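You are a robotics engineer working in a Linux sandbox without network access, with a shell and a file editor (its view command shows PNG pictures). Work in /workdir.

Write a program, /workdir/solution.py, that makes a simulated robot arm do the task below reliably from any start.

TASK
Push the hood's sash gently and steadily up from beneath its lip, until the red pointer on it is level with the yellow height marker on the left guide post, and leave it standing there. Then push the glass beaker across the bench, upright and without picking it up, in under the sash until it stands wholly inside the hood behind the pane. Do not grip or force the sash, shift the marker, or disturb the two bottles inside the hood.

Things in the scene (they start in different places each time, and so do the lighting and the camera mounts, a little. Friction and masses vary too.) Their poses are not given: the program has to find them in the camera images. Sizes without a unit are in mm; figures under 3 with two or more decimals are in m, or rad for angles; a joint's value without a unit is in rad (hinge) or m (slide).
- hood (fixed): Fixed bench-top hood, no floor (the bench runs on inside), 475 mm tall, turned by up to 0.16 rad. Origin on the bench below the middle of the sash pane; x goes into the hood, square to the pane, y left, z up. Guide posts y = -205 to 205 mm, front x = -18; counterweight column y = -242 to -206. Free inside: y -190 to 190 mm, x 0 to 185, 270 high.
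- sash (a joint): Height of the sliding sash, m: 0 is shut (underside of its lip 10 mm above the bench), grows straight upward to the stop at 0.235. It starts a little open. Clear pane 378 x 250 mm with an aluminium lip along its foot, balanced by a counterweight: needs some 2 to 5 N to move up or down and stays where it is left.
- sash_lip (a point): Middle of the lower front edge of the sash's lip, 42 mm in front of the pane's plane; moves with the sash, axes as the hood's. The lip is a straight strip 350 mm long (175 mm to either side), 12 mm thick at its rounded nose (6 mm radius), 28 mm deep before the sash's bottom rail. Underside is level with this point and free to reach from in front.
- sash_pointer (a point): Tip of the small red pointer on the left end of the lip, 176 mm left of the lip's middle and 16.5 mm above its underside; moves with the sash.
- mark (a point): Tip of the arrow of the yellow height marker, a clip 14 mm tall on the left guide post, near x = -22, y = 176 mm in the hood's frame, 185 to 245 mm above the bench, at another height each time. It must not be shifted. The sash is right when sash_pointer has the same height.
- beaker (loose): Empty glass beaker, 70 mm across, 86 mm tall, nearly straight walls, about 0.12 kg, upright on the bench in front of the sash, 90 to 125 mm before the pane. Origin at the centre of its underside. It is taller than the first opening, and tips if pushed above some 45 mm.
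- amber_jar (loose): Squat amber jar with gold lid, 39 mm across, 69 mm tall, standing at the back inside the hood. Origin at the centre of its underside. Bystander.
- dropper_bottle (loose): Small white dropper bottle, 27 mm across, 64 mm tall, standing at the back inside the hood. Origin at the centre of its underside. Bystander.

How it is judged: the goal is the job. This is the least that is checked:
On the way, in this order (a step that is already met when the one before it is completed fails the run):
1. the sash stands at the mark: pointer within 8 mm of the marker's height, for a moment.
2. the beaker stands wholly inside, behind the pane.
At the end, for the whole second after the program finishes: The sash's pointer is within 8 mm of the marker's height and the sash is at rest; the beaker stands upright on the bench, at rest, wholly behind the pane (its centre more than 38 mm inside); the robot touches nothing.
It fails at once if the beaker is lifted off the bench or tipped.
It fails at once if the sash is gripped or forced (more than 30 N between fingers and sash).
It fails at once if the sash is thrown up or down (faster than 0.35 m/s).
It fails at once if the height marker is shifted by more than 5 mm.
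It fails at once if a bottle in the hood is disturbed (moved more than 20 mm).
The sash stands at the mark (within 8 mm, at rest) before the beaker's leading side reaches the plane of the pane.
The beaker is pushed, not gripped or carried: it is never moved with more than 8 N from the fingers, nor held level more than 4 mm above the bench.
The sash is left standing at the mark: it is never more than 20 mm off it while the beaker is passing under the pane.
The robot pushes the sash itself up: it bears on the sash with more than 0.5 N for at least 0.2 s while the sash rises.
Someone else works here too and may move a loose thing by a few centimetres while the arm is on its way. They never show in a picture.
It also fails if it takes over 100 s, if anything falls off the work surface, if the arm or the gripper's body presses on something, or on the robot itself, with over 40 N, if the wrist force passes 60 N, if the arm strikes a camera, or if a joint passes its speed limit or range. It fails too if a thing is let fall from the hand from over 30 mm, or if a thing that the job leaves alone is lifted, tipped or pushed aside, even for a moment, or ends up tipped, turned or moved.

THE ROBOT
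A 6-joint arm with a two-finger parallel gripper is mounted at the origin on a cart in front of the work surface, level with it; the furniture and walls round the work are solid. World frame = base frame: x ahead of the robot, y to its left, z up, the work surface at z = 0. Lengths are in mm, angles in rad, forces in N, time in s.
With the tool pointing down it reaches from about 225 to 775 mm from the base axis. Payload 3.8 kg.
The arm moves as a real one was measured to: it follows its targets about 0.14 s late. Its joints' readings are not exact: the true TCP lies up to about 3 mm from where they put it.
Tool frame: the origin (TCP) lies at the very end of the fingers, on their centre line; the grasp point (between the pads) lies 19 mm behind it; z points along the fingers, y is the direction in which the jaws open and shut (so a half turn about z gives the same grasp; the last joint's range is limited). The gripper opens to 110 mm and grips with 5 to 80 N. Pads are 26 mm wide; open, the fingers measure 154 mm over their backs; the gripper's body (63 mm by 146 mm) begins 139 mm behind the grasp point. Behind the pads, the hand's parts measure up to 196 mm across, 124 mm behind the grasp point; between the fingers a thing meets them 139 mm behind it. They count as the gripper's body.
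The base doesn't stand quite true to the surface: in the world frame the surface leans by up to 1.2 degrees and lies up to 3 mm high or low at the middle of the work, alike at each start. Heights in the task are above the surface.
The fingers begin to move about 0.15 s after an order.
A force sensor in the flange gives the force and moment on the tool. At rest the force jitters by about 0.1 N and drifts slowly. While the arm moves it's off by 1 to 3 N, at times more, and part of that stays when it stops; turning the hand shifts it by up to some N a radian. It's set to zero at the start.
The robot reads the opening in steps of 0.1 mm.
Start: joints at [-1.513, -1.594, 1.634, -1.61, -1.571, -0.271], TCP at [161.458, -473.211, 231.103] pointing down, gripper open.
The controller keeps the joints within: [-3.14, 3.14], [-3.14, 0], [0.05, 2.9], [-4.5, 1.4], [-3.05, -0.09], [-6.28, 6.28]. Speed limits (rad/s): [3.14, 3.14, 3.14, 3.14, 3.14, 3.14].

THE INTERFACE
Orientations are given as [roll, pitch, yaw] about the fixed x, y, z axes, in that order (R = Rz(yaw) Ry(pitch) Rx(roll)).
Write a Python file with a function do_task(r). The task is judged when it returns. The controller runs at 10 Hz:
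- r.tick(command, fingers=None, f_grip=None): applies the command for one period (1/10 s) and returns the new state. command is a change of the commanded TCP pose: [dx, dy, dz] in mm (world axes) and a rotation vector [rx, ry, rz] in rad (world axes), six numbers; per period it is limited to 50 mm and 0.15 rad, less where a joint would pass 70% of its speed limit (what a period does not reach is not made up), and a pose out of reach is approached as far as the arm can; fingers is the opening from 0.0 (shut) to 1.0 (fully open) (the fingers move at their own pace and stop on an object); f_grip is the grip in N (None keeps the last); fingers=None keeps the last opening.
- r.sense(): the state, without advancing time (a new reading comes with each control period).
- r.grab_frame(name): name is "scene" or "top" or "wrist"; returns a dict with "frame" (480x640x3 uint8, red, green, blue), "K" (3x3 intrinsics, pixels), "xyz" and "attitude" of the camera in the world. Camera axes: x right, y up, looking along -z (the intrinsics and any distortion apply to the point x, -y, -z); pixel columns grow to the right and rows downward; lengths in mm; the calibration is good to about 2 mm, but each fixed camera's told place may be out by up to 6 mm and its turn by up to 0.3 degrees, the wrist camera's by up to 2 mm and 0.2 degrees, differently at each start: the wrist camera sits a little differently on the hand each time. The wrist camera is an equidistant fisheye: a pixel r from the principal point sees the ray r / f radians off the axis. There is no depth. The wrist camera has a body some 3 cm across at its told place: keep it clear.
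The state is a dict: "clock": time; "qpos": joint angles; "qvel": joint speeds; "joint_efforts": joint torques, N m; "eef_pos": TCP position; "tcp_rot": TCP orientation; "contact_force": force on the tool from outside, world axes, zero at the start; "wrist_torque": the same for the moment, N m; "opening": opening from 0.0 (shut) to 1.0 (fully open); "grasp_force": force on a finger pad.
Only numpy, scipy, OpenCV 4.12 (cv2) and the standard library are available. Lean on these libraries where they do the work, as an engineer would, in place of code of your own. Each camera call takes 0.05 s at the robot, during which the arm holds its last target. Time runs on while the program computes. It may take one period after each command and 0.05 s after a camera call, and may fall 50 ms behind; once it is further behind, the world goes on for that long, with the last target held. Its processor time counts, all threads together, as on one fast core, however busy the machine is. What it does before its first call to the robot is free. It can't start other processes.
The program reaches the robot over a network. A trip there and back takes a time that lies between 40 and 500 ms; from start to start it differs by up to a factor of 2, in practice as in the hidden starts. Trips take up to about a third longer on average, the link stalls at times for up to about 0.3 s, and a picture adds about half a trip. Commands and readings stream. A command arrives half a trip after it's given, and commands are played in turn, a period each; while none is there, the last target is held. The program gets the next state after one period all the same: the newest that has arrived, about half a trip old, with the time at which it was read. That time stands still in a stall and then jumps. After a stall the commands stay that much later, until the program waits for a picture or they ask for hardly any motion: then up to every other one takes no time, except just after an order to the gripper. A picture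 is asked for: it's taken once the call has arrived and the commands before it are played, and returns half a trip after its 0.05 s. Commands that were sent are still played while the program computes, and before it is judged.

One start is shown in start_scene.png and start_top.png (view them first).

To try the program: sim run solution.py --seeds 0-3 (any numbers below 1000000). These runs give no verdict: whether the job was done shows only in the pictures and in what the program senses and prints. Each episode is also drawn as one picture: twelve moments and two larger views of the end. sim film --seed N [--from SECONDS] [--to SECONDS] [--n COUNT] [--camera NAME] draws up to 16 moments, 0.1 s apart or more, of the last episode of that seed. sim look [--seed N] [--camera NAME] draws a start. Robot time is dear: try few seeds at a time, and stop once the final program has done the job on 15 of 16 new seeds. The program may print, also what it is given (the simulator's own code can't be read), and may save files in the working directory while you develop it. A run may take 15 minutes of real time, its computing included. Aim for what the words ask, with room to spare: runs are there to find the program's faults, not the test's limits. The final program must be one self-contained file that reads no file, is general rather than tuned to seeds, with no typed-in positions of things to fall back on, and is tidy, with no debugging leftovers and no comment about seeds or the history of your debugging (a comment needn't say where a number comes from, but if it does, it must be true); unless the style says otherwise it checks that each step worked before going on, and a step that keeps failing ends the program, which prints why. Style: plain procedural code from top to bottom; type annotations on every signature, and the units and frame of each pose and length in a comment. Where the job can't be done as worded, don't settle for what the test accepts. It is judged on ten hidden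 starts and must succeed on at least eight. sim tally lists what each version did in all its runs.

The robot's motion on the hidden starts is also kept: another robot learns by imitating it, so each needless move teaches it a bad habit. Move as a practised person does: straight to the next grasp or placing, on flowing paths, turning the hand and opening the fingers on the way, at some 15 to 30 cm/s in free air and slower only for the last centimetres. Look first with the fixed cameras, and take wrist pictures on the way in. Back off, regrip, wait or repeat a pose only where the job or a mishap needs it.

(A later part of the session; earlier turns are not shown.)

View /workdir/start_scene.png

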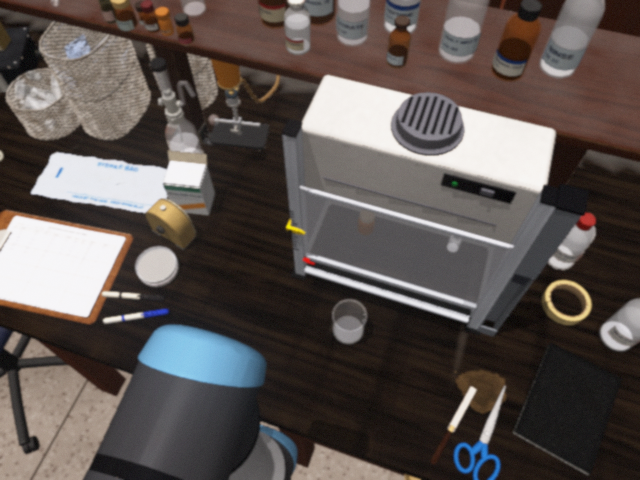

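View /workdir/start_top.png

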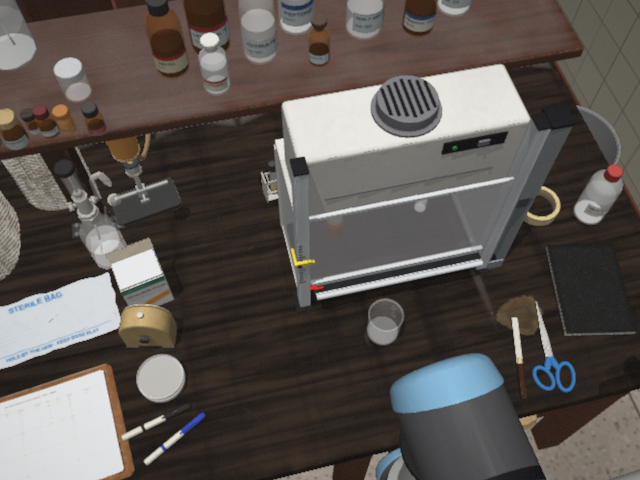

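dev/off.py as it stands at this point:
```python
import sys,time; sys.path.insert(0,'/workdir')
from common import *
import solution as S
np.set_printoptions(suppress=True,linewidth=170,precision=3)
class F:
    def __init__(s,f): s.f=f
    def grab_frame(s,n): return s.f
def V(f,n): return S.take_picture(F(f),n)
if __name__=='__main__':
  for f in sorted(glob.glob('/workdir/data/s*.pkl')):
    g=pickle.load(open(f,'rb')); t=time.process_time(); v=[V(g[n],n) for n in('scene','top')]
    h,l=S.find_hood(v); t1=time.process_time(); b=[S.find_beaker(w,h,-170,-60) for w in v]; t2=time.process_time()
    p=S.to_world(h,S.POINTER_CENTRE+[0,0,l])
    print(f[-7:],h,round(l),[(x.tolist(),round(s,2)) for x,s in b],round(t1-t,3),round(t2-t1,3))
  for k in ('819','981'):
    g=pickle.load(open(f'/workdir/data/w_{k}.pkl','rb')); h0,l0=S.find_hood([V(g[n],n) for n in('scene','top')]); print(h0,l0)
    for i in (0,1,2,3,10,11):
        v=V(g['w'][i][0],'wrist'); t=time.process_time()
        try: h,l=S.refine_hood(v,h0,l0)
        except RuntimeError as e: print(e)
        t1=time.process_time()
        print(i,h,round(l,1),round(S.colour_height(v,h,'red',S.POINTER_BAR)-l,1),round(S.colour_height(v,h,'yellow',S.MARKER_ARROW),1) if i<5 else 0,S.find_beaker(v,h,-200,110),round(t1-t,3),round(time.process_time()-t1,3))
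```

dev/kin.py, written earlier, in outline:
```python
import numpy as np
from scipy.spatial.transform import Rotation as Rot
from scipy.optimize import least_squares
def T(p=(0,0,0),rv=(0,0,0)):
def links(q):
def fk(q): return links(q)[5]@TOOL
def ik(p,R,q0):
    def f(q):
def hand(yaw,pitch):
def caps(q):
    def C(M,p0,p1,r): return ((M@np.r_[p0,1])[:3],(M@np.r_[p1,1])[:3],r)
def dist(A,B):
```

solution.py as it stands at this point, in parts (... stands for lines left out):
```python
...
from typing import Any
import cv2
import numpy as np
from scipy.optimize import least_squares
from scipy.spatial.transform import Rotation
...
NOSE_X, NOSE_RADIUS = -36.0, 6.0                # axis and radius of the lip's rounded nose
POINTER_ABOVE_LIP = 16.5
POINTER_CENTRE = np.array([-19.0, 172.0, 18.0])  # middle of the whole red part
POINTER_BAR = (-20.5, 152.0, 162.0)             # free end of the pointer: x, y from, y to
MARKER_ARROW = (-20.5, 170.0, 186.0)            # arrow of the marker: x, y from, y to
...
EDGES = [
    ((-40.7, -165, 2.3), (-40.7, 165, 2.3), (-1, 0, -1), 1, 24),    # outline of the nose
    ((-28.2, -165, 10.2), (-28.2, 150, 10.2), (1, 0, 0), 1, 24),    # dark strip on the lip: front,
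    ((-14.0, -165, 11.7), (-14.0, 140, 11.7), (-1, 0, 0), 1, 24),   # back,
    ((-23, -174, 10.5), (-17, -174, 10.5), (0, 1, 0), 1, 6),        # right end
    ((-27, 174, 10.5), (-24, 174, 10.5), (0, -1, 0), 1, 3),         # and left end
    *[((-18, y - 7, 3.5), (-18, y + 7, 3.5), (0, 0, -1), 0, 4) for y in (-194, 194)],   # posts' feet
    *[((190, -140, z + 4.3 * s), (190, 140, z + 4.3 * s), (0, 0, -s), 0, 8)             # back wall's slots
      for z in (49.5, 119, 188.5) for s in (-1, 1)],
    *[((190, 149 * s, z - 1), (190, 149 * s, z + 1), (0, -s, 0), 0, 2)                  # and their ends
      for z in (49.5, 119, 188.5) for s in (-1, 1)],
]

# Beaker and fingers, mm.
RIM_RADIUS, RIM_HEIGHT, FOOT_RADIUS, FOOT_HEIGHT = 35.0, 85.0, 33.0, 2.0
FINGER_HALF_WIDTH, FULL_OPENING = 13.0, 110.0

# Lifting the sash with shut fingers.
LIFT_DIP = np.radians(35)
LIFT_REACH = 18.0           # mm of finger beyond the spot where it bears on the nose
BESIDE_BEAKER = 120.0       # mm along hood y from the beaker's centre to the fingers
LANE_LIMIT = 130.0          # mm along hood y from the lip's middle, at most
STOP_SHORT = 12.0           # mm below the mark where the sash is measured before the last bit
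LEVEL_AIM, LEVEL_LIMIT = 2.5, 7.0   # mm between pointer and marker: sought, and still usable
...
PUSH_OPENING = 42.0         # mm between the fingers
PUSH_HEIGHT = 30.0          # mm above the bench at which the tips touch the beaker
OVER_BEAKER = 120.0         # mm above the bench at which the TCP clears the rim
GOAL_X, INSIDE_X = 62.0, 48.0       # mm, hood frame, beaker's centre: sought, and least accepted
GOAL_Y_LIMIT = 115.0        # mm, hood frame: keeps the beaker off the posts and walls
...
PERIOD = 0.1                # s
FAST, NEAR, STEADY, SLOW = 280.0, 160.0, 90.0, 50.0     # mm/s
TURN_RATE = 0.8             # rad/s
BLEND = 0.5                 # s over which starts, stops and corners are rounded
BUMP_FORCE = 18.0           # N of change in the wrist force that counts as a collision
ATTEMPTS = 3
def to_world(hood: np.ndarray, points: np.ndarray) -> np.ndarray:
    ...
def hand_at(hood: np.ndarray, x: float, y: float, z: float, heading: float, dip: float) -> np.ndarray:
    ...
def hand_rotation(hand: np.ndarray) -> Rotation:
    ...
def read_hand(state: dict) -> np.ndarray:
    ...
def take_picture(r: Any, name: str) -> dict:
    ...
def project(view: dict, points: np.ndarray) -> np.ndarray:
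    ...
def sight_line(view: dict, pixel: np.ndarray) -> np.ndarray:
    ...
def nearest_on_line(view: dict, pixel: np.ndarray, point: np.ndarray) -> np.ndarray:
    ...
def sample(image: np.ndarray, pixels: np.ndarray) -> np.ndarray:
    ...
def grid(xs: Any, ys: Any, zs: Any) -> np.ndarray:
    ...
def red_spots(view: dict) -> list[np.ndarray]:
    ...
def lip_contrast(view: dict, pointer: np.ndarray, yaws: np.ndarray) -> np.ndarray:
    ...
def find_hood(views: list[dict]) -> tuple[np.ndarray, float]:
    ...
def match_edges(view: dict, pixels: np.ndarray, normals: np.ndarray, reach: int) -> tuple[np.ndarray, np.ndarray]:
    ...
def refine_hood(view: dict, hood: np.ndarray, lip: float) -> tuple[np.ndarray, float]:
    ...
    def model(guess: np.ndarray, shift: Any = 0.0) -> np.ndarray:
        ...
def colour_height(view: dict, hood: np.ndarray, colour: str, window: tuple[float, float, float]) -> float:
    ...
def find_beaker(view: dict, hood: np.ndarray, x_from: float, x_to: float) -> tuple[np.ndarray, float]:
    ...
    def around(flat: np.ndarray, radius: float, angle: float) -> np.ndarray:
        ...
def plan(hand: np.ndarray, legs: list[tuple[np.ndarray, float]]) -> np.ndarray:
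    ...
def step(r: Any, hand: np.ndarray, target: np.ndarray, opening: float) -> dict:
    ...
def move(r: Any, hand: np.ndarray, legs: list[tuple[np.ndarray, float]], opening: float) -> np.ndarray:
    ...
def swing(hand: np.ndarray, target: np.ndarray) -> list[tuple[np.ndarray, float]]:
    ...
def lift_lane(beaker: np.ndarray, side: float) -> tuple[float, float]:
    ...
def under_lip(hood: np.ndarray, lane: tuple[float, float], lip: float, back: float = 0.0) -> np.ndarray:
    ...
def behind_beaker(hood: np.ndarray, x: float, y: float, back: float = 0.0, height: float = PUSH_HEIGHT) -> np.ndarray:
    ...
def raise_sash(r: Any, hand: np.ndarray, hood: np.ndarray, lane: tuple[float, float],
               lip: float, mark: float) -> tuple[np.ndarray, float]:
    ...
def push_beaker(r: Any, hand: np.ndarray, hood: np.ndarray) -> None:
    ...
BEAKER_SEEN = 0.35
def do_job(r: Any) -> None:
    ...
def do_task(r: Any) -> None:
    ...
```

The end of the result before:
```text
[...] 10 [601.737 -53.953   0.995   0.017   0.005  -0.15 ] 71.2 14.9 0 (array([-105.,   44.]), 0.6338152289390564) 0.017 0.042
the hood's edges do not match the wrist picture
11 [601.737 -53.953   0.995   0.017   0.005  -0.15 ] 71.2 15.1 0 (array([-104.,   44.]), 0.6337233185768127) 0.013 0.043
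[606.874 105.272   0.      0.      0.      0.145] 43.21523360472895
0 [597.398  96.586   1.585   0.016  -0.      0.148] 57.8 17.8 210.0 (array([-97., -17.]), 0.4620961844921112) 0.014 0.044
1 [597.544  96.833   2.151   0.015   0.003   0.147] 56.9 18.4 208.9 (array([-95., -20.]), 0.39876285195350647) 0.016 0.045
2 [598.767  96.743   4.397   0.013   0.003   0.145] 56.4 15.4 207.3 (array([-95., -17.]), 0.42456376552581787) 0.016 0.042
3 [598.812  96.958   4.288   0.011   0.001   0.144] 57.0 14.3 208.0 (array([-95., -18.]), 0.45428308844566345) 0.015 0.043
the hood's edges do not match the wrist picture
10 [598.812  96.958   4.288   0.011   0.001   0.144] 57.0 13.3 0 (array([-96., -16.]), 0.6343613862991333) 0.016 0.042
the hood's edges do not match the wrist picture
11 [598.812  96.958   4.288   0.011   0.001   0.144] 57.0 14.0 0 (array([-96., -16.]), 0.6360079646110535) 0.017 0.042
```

```bash
cd /workdir/dev; cat > c.py <<'E'
from off import *
ims=[]
for k,b in (('819',(-104,44)),('981',(-96,-16))):
    g=pickle.load(open(f'/workdir/data/w_{k}.pkl','rb')); h0,l0=S.find_hood([V(g[n],n) for n in('scene','top')])
    h,l=S.refine_hood(V(g['w'][3][0],'wrist'),h0,l0); v=V(g['w'][11][0],'wrist')
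    for z in (85,2):
        P=S.grid(b[0]-np.arange(-55,55,.25),b[1]-np.arange(-55,55,.25),z)
        im=cv2.remap(v['frame'][...,::-1],S.project(v,S.to_world(h,P)).astype(np.float32),None,cv2.INTER_LINEAR)
        for a in np.linspace(0,6.28,24): cv2.circle(im,(int(220+4*(35 if z>5 else 33)*np.cos(a)),int(220+4*(35 if z>5 else 33)*np.sin(a))),1,(0,0,255),-1)
        ims.append(im)
    for nm,vals in (('RIM_RADIUS',(33,34,35,36,37)),('RIM_HEIGHT',(80,83,86,89)),('FOOT_RADIUS',(30,31,32,33,34,35)),('FOOT_HEIGHT',(0,3,6,9))):
        o=getattr(S,nm); out=[]
        for x in vals: setattr(S,nm,x); p,s=S.find_beaker(v,h,-200,110); out.append((x,p.tolist(),round(s,2)))
        setattr(S,nm,o); print(nm,out)
cv2.imwrite('/workdir/pics/z.png',np.hstack(ims))
E
python3 c.py
```

View /workdir/pics/z.png

```text
RIM_RADIUS [(33, [-105.0, 46.0], 0.87), (34, [-105.0, 46.0], 0.77), (35, [-104.0, 44.0], 0.63), (36, [-103.0, 44.0], 0.57), (37, [-103.0, 43.0], 0.53)]
RIM_HEIGHT [(80, [-104.0, 46.0], 0.72), (83, [-105.0, 45.0], 0.67), (86, [-104.0, 44.0], 0.62), (89, [-104.0, 45.0], 0.6)]
FOOT_RADIUS [(30, [-106.0, 44.0], 0.62), (31, [-105.0, 44.0], 0.63), (32, [-105.0, 44.0], 0.64), (33, [-104.0, 44.0], 0.63), (34, [-104.0, 45.0], 0.59), (35, [-107.0, 46.0], 0.52)]
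FOOT_HEIGHT [(0, [-104.0, 45.0], 0.63), (3, [-105.0, 44.0], 0.64), (6, [-107.0, 45.0], 0.64), (9, [-107.0, 45.0], 0.65)]
RIM_RADIUS [(33, [-98.0, -18.0], 0.87), (34, [-97.0, -18.0], 0.77), (35, [-96.0, -16.0], 0.64), (36, [-95.0, -15.0], 0.57), (37, [-94.0, -15.0], 0.53)]
RIM_HEIGHT [(80, [-96.0, -18.0], 0.72), (83, [-97.0, -16.0], 0.67), (86, [-96.0, -16.0], 0.63), (89, [-96.0, -18.0], 0.61)]
FOOT_RADIUS [(30, [-95.0, -18.0], 0.62), (31, [-95.0, -17.0], 0.64), (32, [-96.0, -16.0], 0.64), (33, [-96.0, -16.0], 0.64), (34, [-96.0, -17.0], 0.6), (35, [-96.0, -16.0], 0.52)]
FOOT_HEIGHT [(0, [-96.0, -16.0], 0.64), (3, [-96.0, -16.0], 0.63), (6, [-98.0, -16.0], 0.63), (9, [-99.0, -16.0], 0.64)]
```

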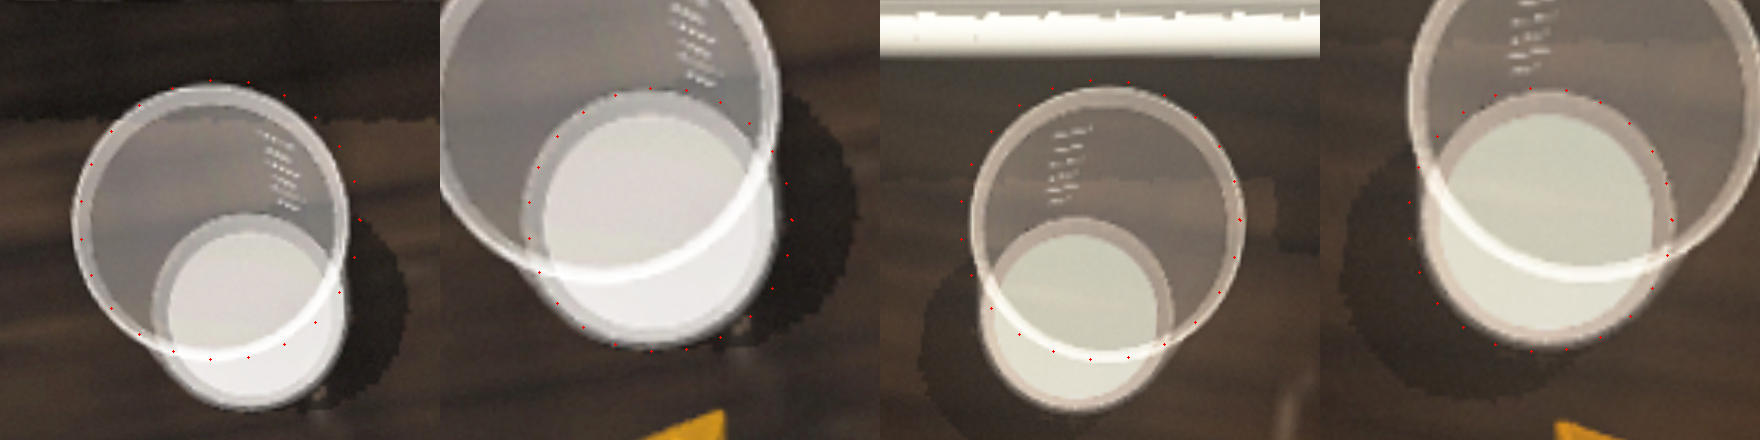

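```bash
cd /workdir; sed -i 's/= 35.0, 85.0, 33.0, 2.0/= 33.0, 85.0, 32.0, 2.0/' solution.py; cd dev; python3 off.py | cut -c1-170; cat > logged.py <<'E'
import sys,pickle,numpy as np
sys.path.insert(0,'/workdir')
import solution as S
class Rec:
    def __init__(s,r): s.r=r; s.ticks=[]; s.pics=[]
    def sense(s): return s.r.sense()
    def tick(s,c,**k):
        st=s.r.tick(c,**k); s.ticks.append((np.array(c),st)); return st
    def grab_frame(s,n):
        f=s.r.grab_frame(n); s.pics.append((n,f,s.r.sense(),len(s.ticks))); return f
def do_task(r):
    q=Rec(r); S.do_task(q); n=len(q.pics)
    print('t',round(r.sense()['clock'],1))
    for c in ('top','scene'): q.grab_frame(c)
    key='%.0f_%.0f'%tuple(10*abs(q.pics[0][1]['xyz'][:2])); print(key)
    pickle.dump((q.ticks,q.pics),open(f'/workdir/data/r_{key}.pkl','wb'))
E
cd ..; sim run dev/logged.py --seeds 0-1
```

```text
s00.pkl [602.752 -53.374   0.      0.      0.     -0.15 ] 76 [([-107.0, 47.0], 0.67), ([-100.0, 47.0], 0.77)] 0.079 0.033
s01.pkl [606.874 105.272   0.      0.      0.      0.145] 43 [([-102.0, -24.0], 0.7), ([-108.0, -17.0], 0.79)] 0.058 0.031
s02.pkl [587.666 -44.237   0.      0.      0.     -0.125] 81 [([-119.0, -83.0], 0.73), ([-110.0, -87.0], 0.78)] 0.079 0.029
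s03.pkl [585.786 -62.453   0.      0.      0.      0.04 ] 62 [([-108.0, -63.0], 0.78), ([-107.0, -67.0], 0.83)] 0.039 0.029
s04.pkl [606.647   0.622   0.      0.      0.     -0.125] 70 [([-96.0, -63.0], 0.75), ([-101.0, -62.0], 0.81)] 0.08 0.027
s05.pkl [607.944  65.386   0.      0.      0.     -0.06 ] 57 [([-109.0, -89.0], 0.77), ([-114.0, -89.0], 0.82)] 0.059 0.025
s06.pkl [601.292 -35.875   0.      0.      0.     -0.03 ] 87 [([-99.0, -31.0], 0.71), ([-101.0, -34.0], 0.78)] 0.038 0.031
s07.pkl [605.306  87.952   0.      0.      0.     -0.08 ] 59 [([-129.0, 64.0], 0.78), ([-123.0, 64.0], 0.83)] 0.082 0.032
s08.pkl [598.462 102.708   0.      0.      0.      0.1  ] 78 [([-107.0, -23.0], 0.7), ([-114.0, -24.0], 0.8)] 0.083 0.025
s09.pkl [608.949 -46.414   0.      0.      0.      0.095] 81 [([-94.0, 87.0], 0.79), ([-86.0, 83.0], 0.83)] 0.078 0.029
s10.pkl [610.711 -63.292   0.      0.      0.     -0.11 ] 72 [([-96.0, 71.0], 0.6), ([-100.0, 68.0], 0.73)] 0.058 0.031
s11.pkl [582.561  -2.807   0.      0.      0.     -0.145] 52 [([-125.0, -75.0], 0.72), ([-126.0, -72.0], 0.74)] 0.082 0.03
[602.752 -53.374   0.      0.      0.     -0.15 ] 76.11517753505655
0 [600.202 -53.723  -0.965   0.016   0.006  -0.15 ] 71.7 18.7 238.7 (array([-104.,   44.]), 0.7978649735450745) 0.021 0.056
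1 [600.238 -53.772  -0.773   0.016   0.006  -0.151] 71.6 18.2 238.5 (array([-104.,   44.]), 0.7952240109443665) 0.022 0.055
2 [601.505 -53.68    0.893   0.016   0.004  -0.151] 71.5 14.9 237.8 (array([  0., 177.]), 0.2296159267425537) 0.016 0.055
3 [601.737 -53.953   0.995   0.017   0.005  -0.15 ] 71.2 15.3 237.4 (array([ -1., 177.]), 0.21711060404777527) 0.017 0.049
the hood's edges do not match the wrist picture
10 [601.737 -53.953   0.995   0.017   0.005  -0.15 ] 71.2 14.9 0 (array([-105.,   46.]), 0.8647738695144653) 0.021 0.049
the hood's edges do not match the wrist picture
11 [601.737 -53.953   0.995   0.017   0.005  -0.15 ] 71.2 15.1 0 (array([-105.,   46.]), 0.8647242784500122) 0.016 0.052
[606.874 105.272   0.      0.      0.      0.145] 43.21523360472895
0 [597.398  96.586   1.585   0.016  -0.      0.148] 57.8 17.8 210.0 (array([-96., -18.]), 0.6473009586334229) 0.019 0.052
1 [597.544  96.833   2.151   0.015   0.003   0.147] 56.9 18.4 208.9 (array([-97., -19.]), 0.590707004070282) 0.021 0.056
2 [598.767  96.743   4.397   0.013   0.003   0.145] 56.4 15.4 207.3 (array([-97., -16.]), 0.5989573001861572) 0.023 0.053
3 [598.812  96.958   4.288   0.011   0.001   0.144] 57.0 14.3 208.0 (array([-97., -17.]), 0.6345164179801941) 0.019 0.052
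the hood's edges do not match the wrist picture
10 [598.812  96.958   4.288   0.011   0.001   0.144] 57.0 13.3 0 (array([-98., -18.]), 0.8815223574638367) 0.022 0.057
the hood's edges do not match the wrist picture
11 [598.812  96.958   4.288   0.011   0.001   0.144] 57.0 14.0 0 (array([-98., -18.]), 0.8791660070419312) 0.023 0.054
seed 0: ran (16.29 s, 0.15 s of it while the program computed)
  peaks (forces smoothed over 0.04 s; joint_speed as a share of its limit): {'wrist_N': 4.82, 'joint_speed': 0.59}
  printed:
    lip at 71 mm, marker at 239 mm
    pointer 12.8 mm below the marker
    pointer 0.8 mm below the marker
    beaker at x = -103, y = 46 mm in the hood frame (match 0.83)
    beaker at x = 59, y = 45 mm in the hood frame (match 0.64)
    done: the sash is at the mark and the beaker is inside
    t 14.5
    819_1836
seed 1: ran (17.02 s, 0.23 s of it while the program computed)
  peaks (forces smoothed over 0.04 s; joint_speed as a share of its limit): {'wrist_N': 4.59, 'joint_speed': 0.6}
  printed:
    lip at 57 mm, marker at 208 mm
    pointer 15.9 mm below the marker
    pointer -0.3 mm below the marker
    beaker at x = -98, y = -18 mm in the hood frame (match 0.88)
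    beaker at x = 56, y = -17 mm in the hood frame (match 0.60)
    done: the sash is at the mark and the beaker is inside
    t 15.3
    981_1652
seed 0 drawn, picture: /workdir/pics/film_16_0.png
seed 1 drawn, picture: /workdir/pics/film_16_1.png
2 run
```

```bash
cd /workdir/dev; cat > show.py <<'E'
from off import *
rows=[]
for k in sys.argv[1:]:
    T,P=pickle.load(open(f'/workdir/data/r_{k}.pkl','rb'))
    ims=[f['frame'][:400,:,::-1] for n,f,s,i in P if n=='wrist'][:5]
    while len(ims)<5: ims.append(ims[0]*0)
    ims.append(cv2.resize(P[-2][1]['frame'][160:360,180:500,::-1],(640,400)))
    rows+=[np.hstack(ims[:3]),np.hstack(ims[3:])]
cv2.imwrite('/workdir/pics/z.png',np.vstack(rows))
E
python3 show.py 819_1836 981_1652
```

View /workdir/pics/film_16_0.png

View /workdir/pics/z.png

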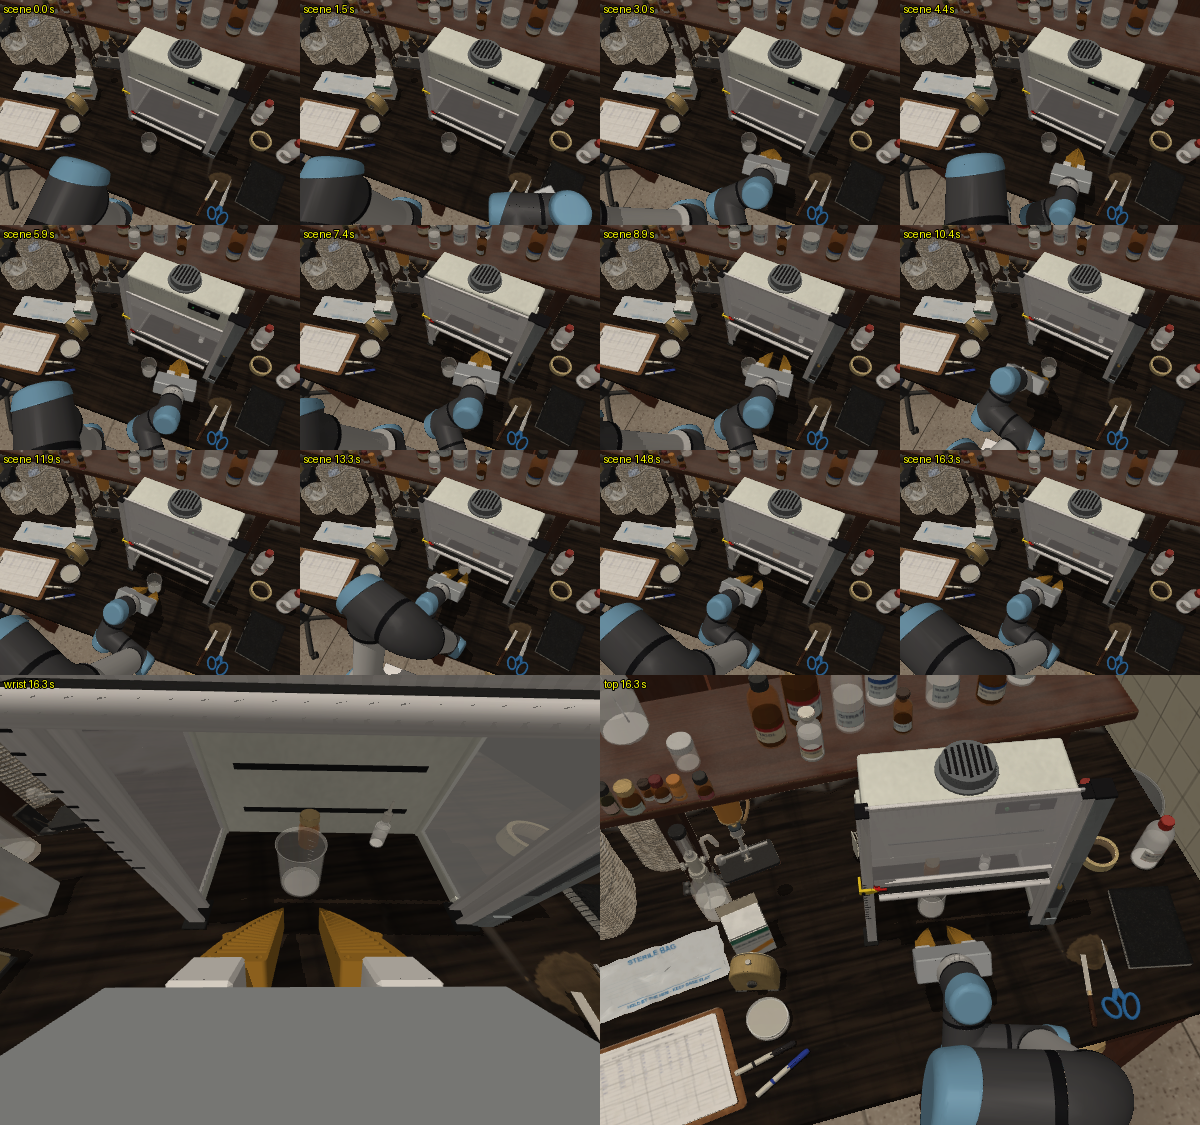

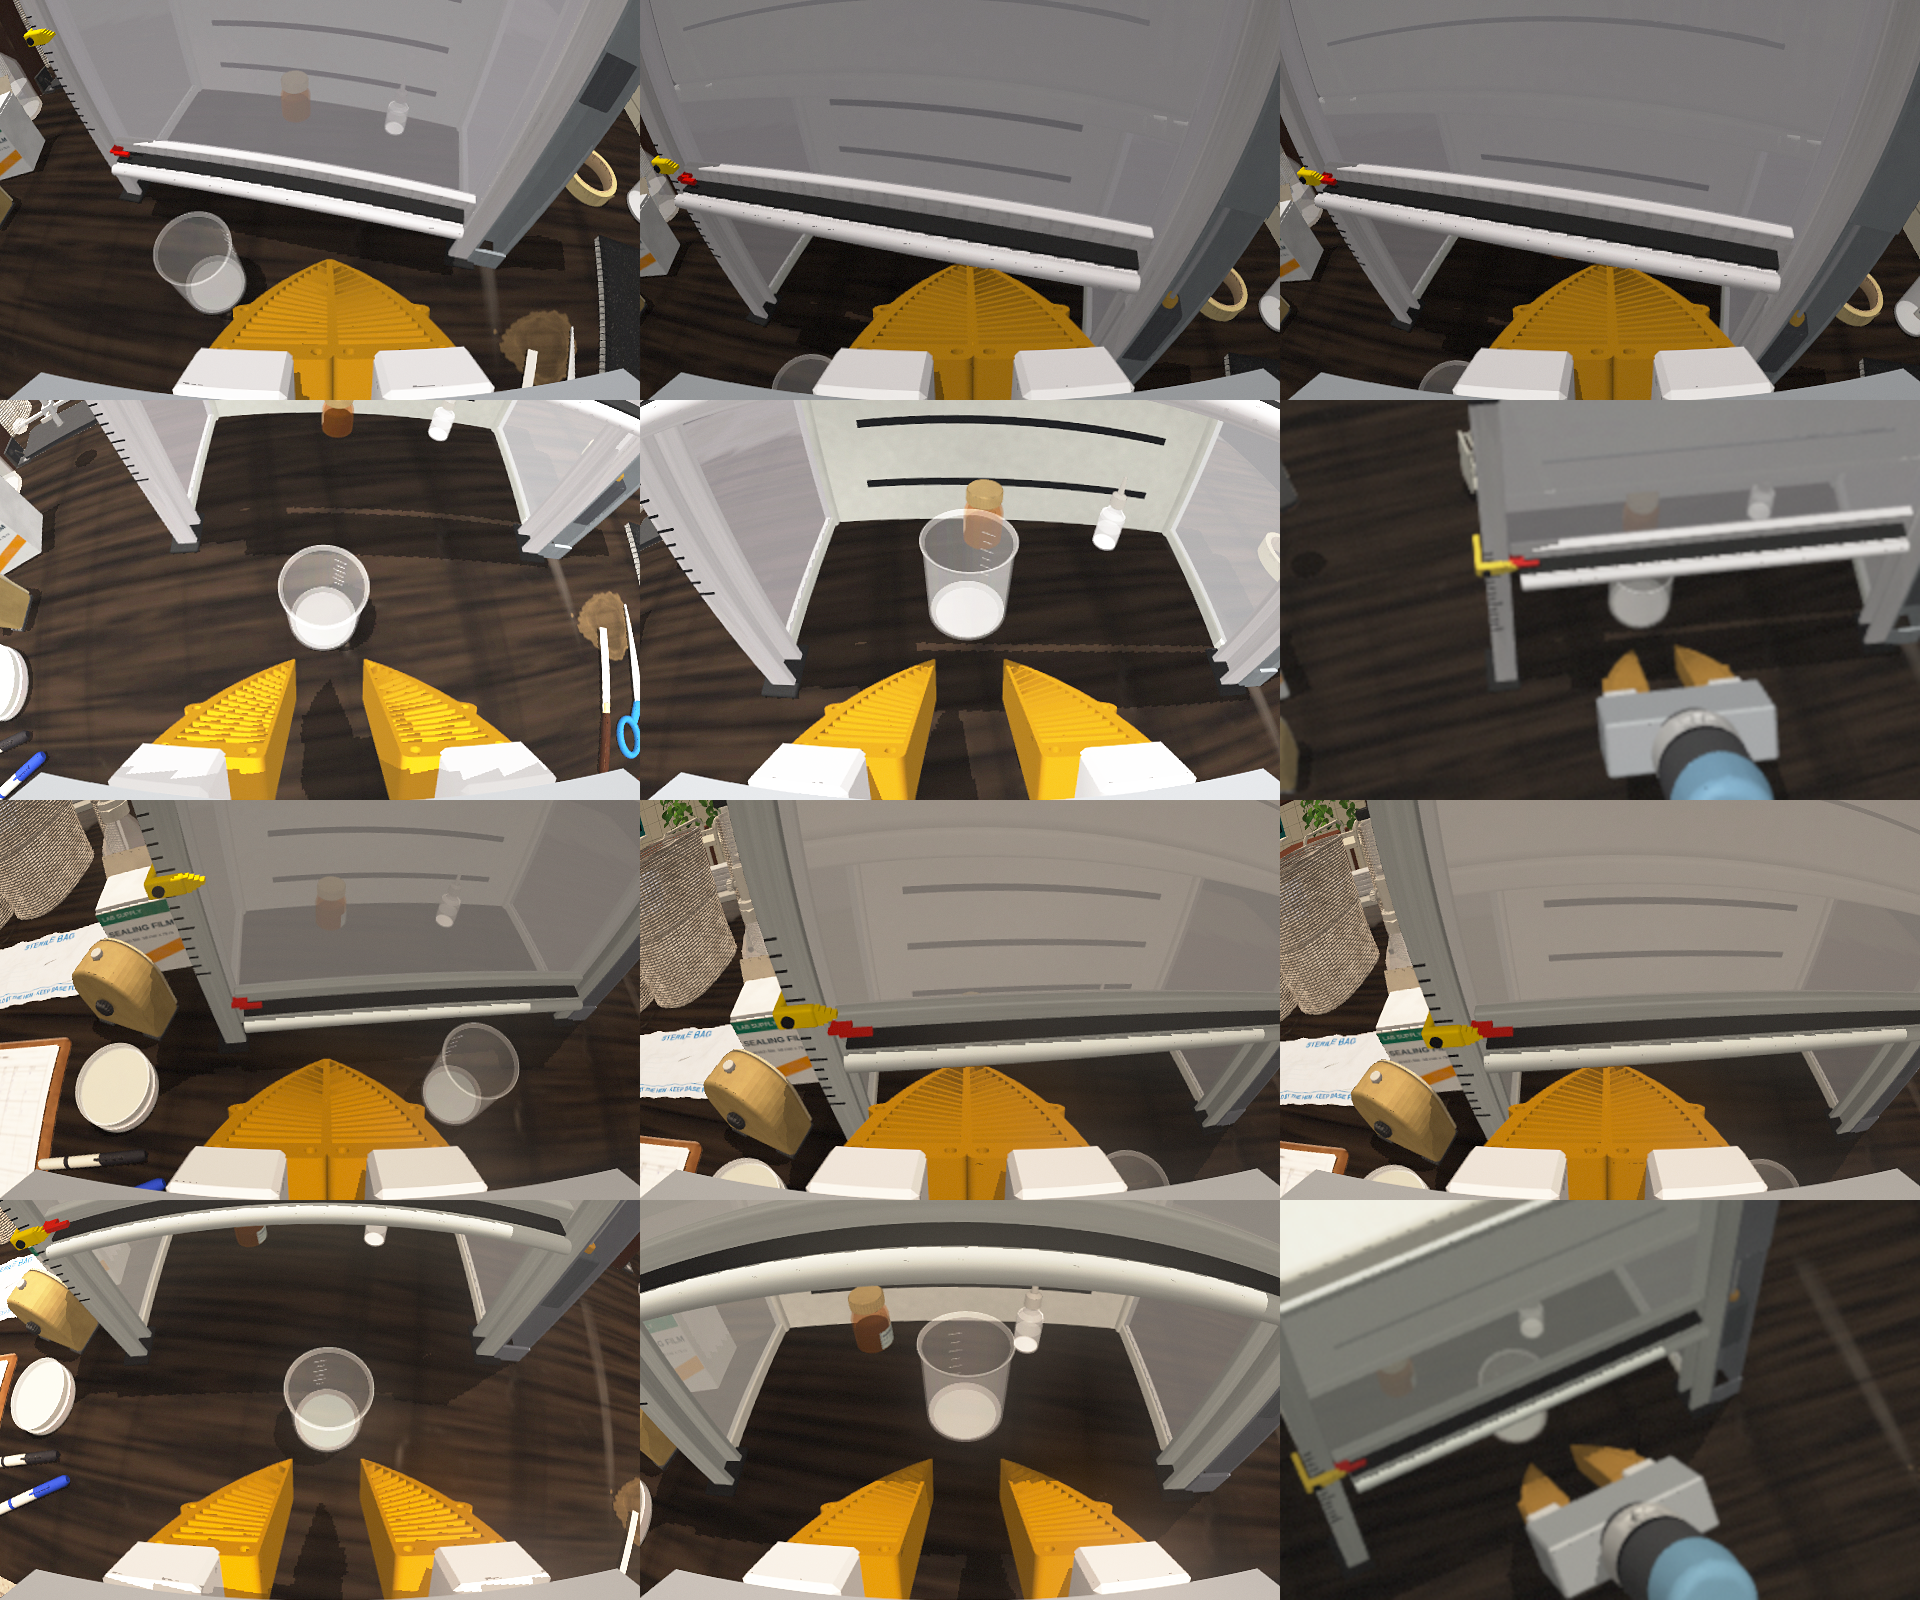

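```bash
cd /workdir/dev; cat > an.py <<'E'
from off import *
import kin
for k in sys.argv[1:]:
    T,P=pickle.load(open(f'/workdir/data/r_{k}.pkl','rb'))
    v=[V(f,n) for n,f,s,i in P]; h,l=S.find_hood(v[:2]); h,l=S.refine_hood(v[2],h,l); print(k,h,l)
    for j in (2,3,4,5,7):
        w=v[j]
        try:
            p=S.colour_height(w,h,'red',S.POINTER_BAR); m=S.colour_height(w,h,'yellow',S.MARKER_ARROW); print(j,'colour',round(p,1),round(m,1),round(m-p,1),end=' ')
            h2,l2=S.refine_hood(w,h,p-16.5); m2=S.colour_height(w,h2,'yellow',S.MARKER_ARROW); print('edge',h2,round(l2+16.5,1),round(m2,1),round(m2-l2-16.5,1))
        except RuntimeError as e: print(e)
    R=R_of(h[3:])
    for i,(c,s) in enumerate(T):
        if i%3==0 and k==sys.argv[1]: print(i,round(s['clock'],1),((s['eef_pos']-h[:3])@R).round(0),round(np.linalg.norm(c[:3])*10),(s['qvel']/3.14).round(2),s['contact_force'].round(1),round(s['opening'],2),round(s['grasp_force'],1),round(kin.clear(s['qpos'])[0]))
E
python3 an.py 819_1836 981_1652
```

```text
819_1836 [600.6   -53.5    -0.635   0.014   0.006  -0.152] 71.38005759417432
2 colour 88.1 238.7 150.5 edge [600.677 -53.519  -0.76    0.015   0.006  -0.151] 87.9 238.7 150.8
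3 colour 226.6 239.5 12.8 edge [599.899 -54.417   0.701   0.014   0.01   -0.153] 223.1 237.6 14.5
4 colour 239.3 240.2 0.8 the hood's edges do not match the wrist picture
nothing red shows beside the left guide post
7 colour 252.6 248.2 -4.4 the hood's edges do not match the wrist picture
0 0.6 [-372. -478.  236.] 3 [-0. -0. -0.  0.  0.  0.] [ 0.1 -0.   0.2] 1.0 0.0 116
3 0.9 [-369. -476.  235.] 235 [ 0.03 -0.02  0.04 -0.04  0.01 -0.02] [-1.4 -1.  -0.3] 0.68 0.0 116
6 1.2 [-327. -448.  225.] 277 [ 0.13 -0.1   0.16 -0.17  0.04 -0.08] [-0.9  0.3 -0.9] 0.01 0.0 120
9 1.5 [-266. -396.  209.] 275 [ 0.13 -0.09  0.17 -0.17  0.06 -0.09] [-2.1  0.1 -1.8] 0.0 0.0 127
12 1.8 [-214. -335.  192.] 273 [ 0.11 -0.09  0.16 -0.16  0.09 -0.1 ] [-4.3 -0.6 -2.7] 0.0 0.0 136
15 2.1 [-173. -266.  175.] 271 [ 0.09 -0.07  0.15 -0.15  0.11 -0.11] [-5.2 -1.1 -3.3] 0.0 0.0 147
18 2.4 [-144. -192.  158.] 249 [ 0.06 -0.06  0.15 -0.13  0.14 -0.13] [-6.  -2.7 -4. ] 0.0 0.0 158
21 2.7 [-129. -120.  141.] 123 [ 0.03 -0.03  0.11 -0.08  0.12 -0.11] [-6.7 -2.8 -5.4] 0.0 0.0 137
24 3.0 [-124.  -77.  132.] 1 [ 0.01 -0.    0.03 -0.02  0.04 -0.04] [-7.7 -4.1 -5.2] 0.0 0.0 116
27 3.6 [-123.  -71.  131.] 80 [-0.    0.01  0.01 -0.02  0.01 -0.  ] [-7.3 -4.6 -4.7] 0.0 0.0 112
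30 3.9 [-115.  -74.  115.] 160 [-0.06  0.17  0.12 -0.33  0.11 -0.02] [-6.4 -3.5 -4.4] 0.0 0.0 93
33 4.2 [-94. -82.  75.] 111 [-0.05  0.42  0.1  -0.58  0.13  0.01] [-5.3 -4.  -5.5] 0.0 0.0 52
36 4.5 [-72. -84.  47.] 90 [ 0.07  0.2  -0.05 -0.25 -0.01  0.1 ] [-6.  -4.7 -6.3] 0.0 0.0 47
39 4.8 [-47. -79.  42.] 43 [ 0.08  0.06 -0.07 -0.05 -0.05  0.09] [-5.9 -4.3 -6. ] 0.0 0.0 71
42 5.1 [-33. -75.  48.] 74 [ 0.01 -0.06 -0.01  0.07 -0.01  0.01] [-6.2 -4.2 -6.4] 0.0 0.0 85
45 5.4 [-32. -75.  67.] 90 [ 0.   -0.12 -0.01  0.13  0.   -0.  ] [-7.9 -2.7 -9.2] 0.0 1.4 87
48 5.7 [-32. -75.  93.] 90 [-0.   -0.12 -0.02  0.14 -0.   -0.  ] [-7.3 -4.9 -8.9] 0.0 1.9 92
51 6.0 [-32. -75. 120.] 90 [-0.   -0.11 -0.03  0.14  0.   -0.  ] [-8.3 -3.5 -9.2] 0.0 2.0 100
54 6.3 [-32. -75. 147.] 89 [-0.   -0.09 -0.04  0.13  0.   -0.  ] [-9.3 -4.5 -8.9] 0.0 2.0 110
57 6.6 [-32. -75. 174.] 35 [-0.   -0.07 -0.04  0.11  0.   -0.  ] [-8.8 -4.7 -8.8] 0.0 1.9 121
60 6.9 [-32. -75. 188.] 0 [-0.   -0.01 -0.01  0.02  0.   -0.  ] [-8.5 -4.1 -7.6] 0.0 1.6 128
63 7.5 [-32. -75. 190.] 25 [-0. -0. -0.  0. -0.  0.] [-8.  -4.7 -8.5] 0.0 1.5 129
66 7.8 [-32. -75. 195.] 17 [-0.   -0.03 -0.02  0.04  0.   -0.  ] [-7.7 -4.4 -9. ] 0.0 1.7 132
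69 8.3 [-32. -75. 203.] 1 [-0. -0. -0.  0. -0.  0.] [-7.6 -4.7 -8.1] 0.0 1.5 135
72 8.6 [-33. -75. 202.] 116 [-0.01 -0.01  0.02  0.01  0.01 -0.01] [ -9.5  -0.6 -12.4] 0.3 2.6 135
75 8.9 [-54. -66. 189.] 280 [ 0.1  -0.15  0.04  0.14 -0.19  0.08] [-5.7 -5.2 -6.2] 0.38 0.0 123
78 9.2 [-106.  -20.  157.] 272 [ 0.29 -0.09 -0.03  0.19 -0.33  0.26] [-6.5 -4.5 -3.9] 0.38 0.0 120
81 9.5 [-160.   28.  125.] 29 [ 0.22  0.02 -0.05  0.15 -0.19  0.23] [-6.8 -2.2 -3.7] 0.38 0.0 131
84 10.0 [-180.   45.  115.] 25 [ 0.  0.  0. -0. -0.  0.] [-7.2 -3.7 -2.8] 0.38 0.0 122
87 10.3 [-179.   45.  107.] 158 [ 0.    0.05  0.05 -0.11 -0.    0.  ] [-7.1 -2.8 -1.5] 0.38 0.0 122
90 10.6 [-173.   45.   68.] 127 [ 0.01  0.14  0.09 -0.25  0.    0.01] [-6.8 -3.4 -2.6] 0.38 0.0 111
93 10.9 [-162.   46.   30.] 73 [ 0.01  0.14  0.03 -0.21  0.    0.01] [-7.6 -3.3 -4.9] 0.38 0.0 90
96 11.2 [-141.   46.   24.] 81 [ 0.    0.08 -0.   -0.12  0.    0.01] [-7.2 -2.9 -4. ] 0.38 0.0 88
99 11.5 [-119.   46.   23.] 90 [ 0.01  0.1  -0.01 -0.16  0.01  0.01] [-7.4 -2.7 -4. ] 0.38 0.1 91
102 11.8 [-92.  46.  22.] 90 [ 0.01  0.11 -0.02 -0.16  0.01  0.01] [-7.  -3.1 -4.2] 0.38 0.1 97
105 12.1 [-65.  46.  22.] 90 [ 0.01  0.11 -0.03 -0.15  0.    0.01] [-5.9 -3.4 -4.8] 0.38 0.1 106
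108 12.4 [-38.  46.  21.] 90 [ 0.01  0.11 -0.04 -0.14  0.    0.01] [-6.1 -2.8 -5.4] 0.38 0.1 117
111 12.7 [-11.  46.  21.] 90 [ 0.01  0.1  -0.05 -0.11  0.    0.01] [-5.9 -3.1 -4.9] 0.38 0.1 121
114 13.0 [15. 46. 20.] 26 [ 0.01  0.05 -0.06 -0.01 -0.    0.01] [-5.3 -4.  -5.3] 0.38 0.1 114
117 13.3 [29. 46. 20.] 2 [ 0.    0.01 -0.01  0.   -0.    0.  ] [-6.1 -4.1 -5.4] 0.38 0.1 111
120 13.6 [28. 46. 21.] 135 [-0.   -0.04  0.02  0.04  0.   -0.  ] [-4.9 -4.2 -6.4] 0.38 0.0 112
123 13.9 [ 2. 46. 34.] 97 [-0.01 -0.19  0.07  0.19  0.   -0.02] [-5.8 -4.2 -5.4] 0.38 0.0 121
126 14.2 [-28.  46.  50.] 0 [-0.   -0.06  0.02  0.07  0.   -0.01] [-6.3 -2.5 -4.5] 0.38 0.0 122
981_1652 [598.902  97.133   4.408   0.011   0.002   0.144] 56.85711872809314
2 colour 71.8 207.8 136.0 edge [598.621  97.141   4.827   0.012   0.004   0.145] 73.1 207.2 134.1
3 colour 191.8 207.7 15.9 edge [599.408  96.839   4.712   0.01    0.004   0.14 ] 191.7 206.3 14.5
4 colour 207.8 207.5 -0.3 edge [598.269  96.571   5.938   0.011   0.01    0.142] 206.4 204.6 -1.9
5 colour 207.3 206.5 -0.8 the hood's edges do not match the wrist picture
nothing red shows beside the left guide post
```

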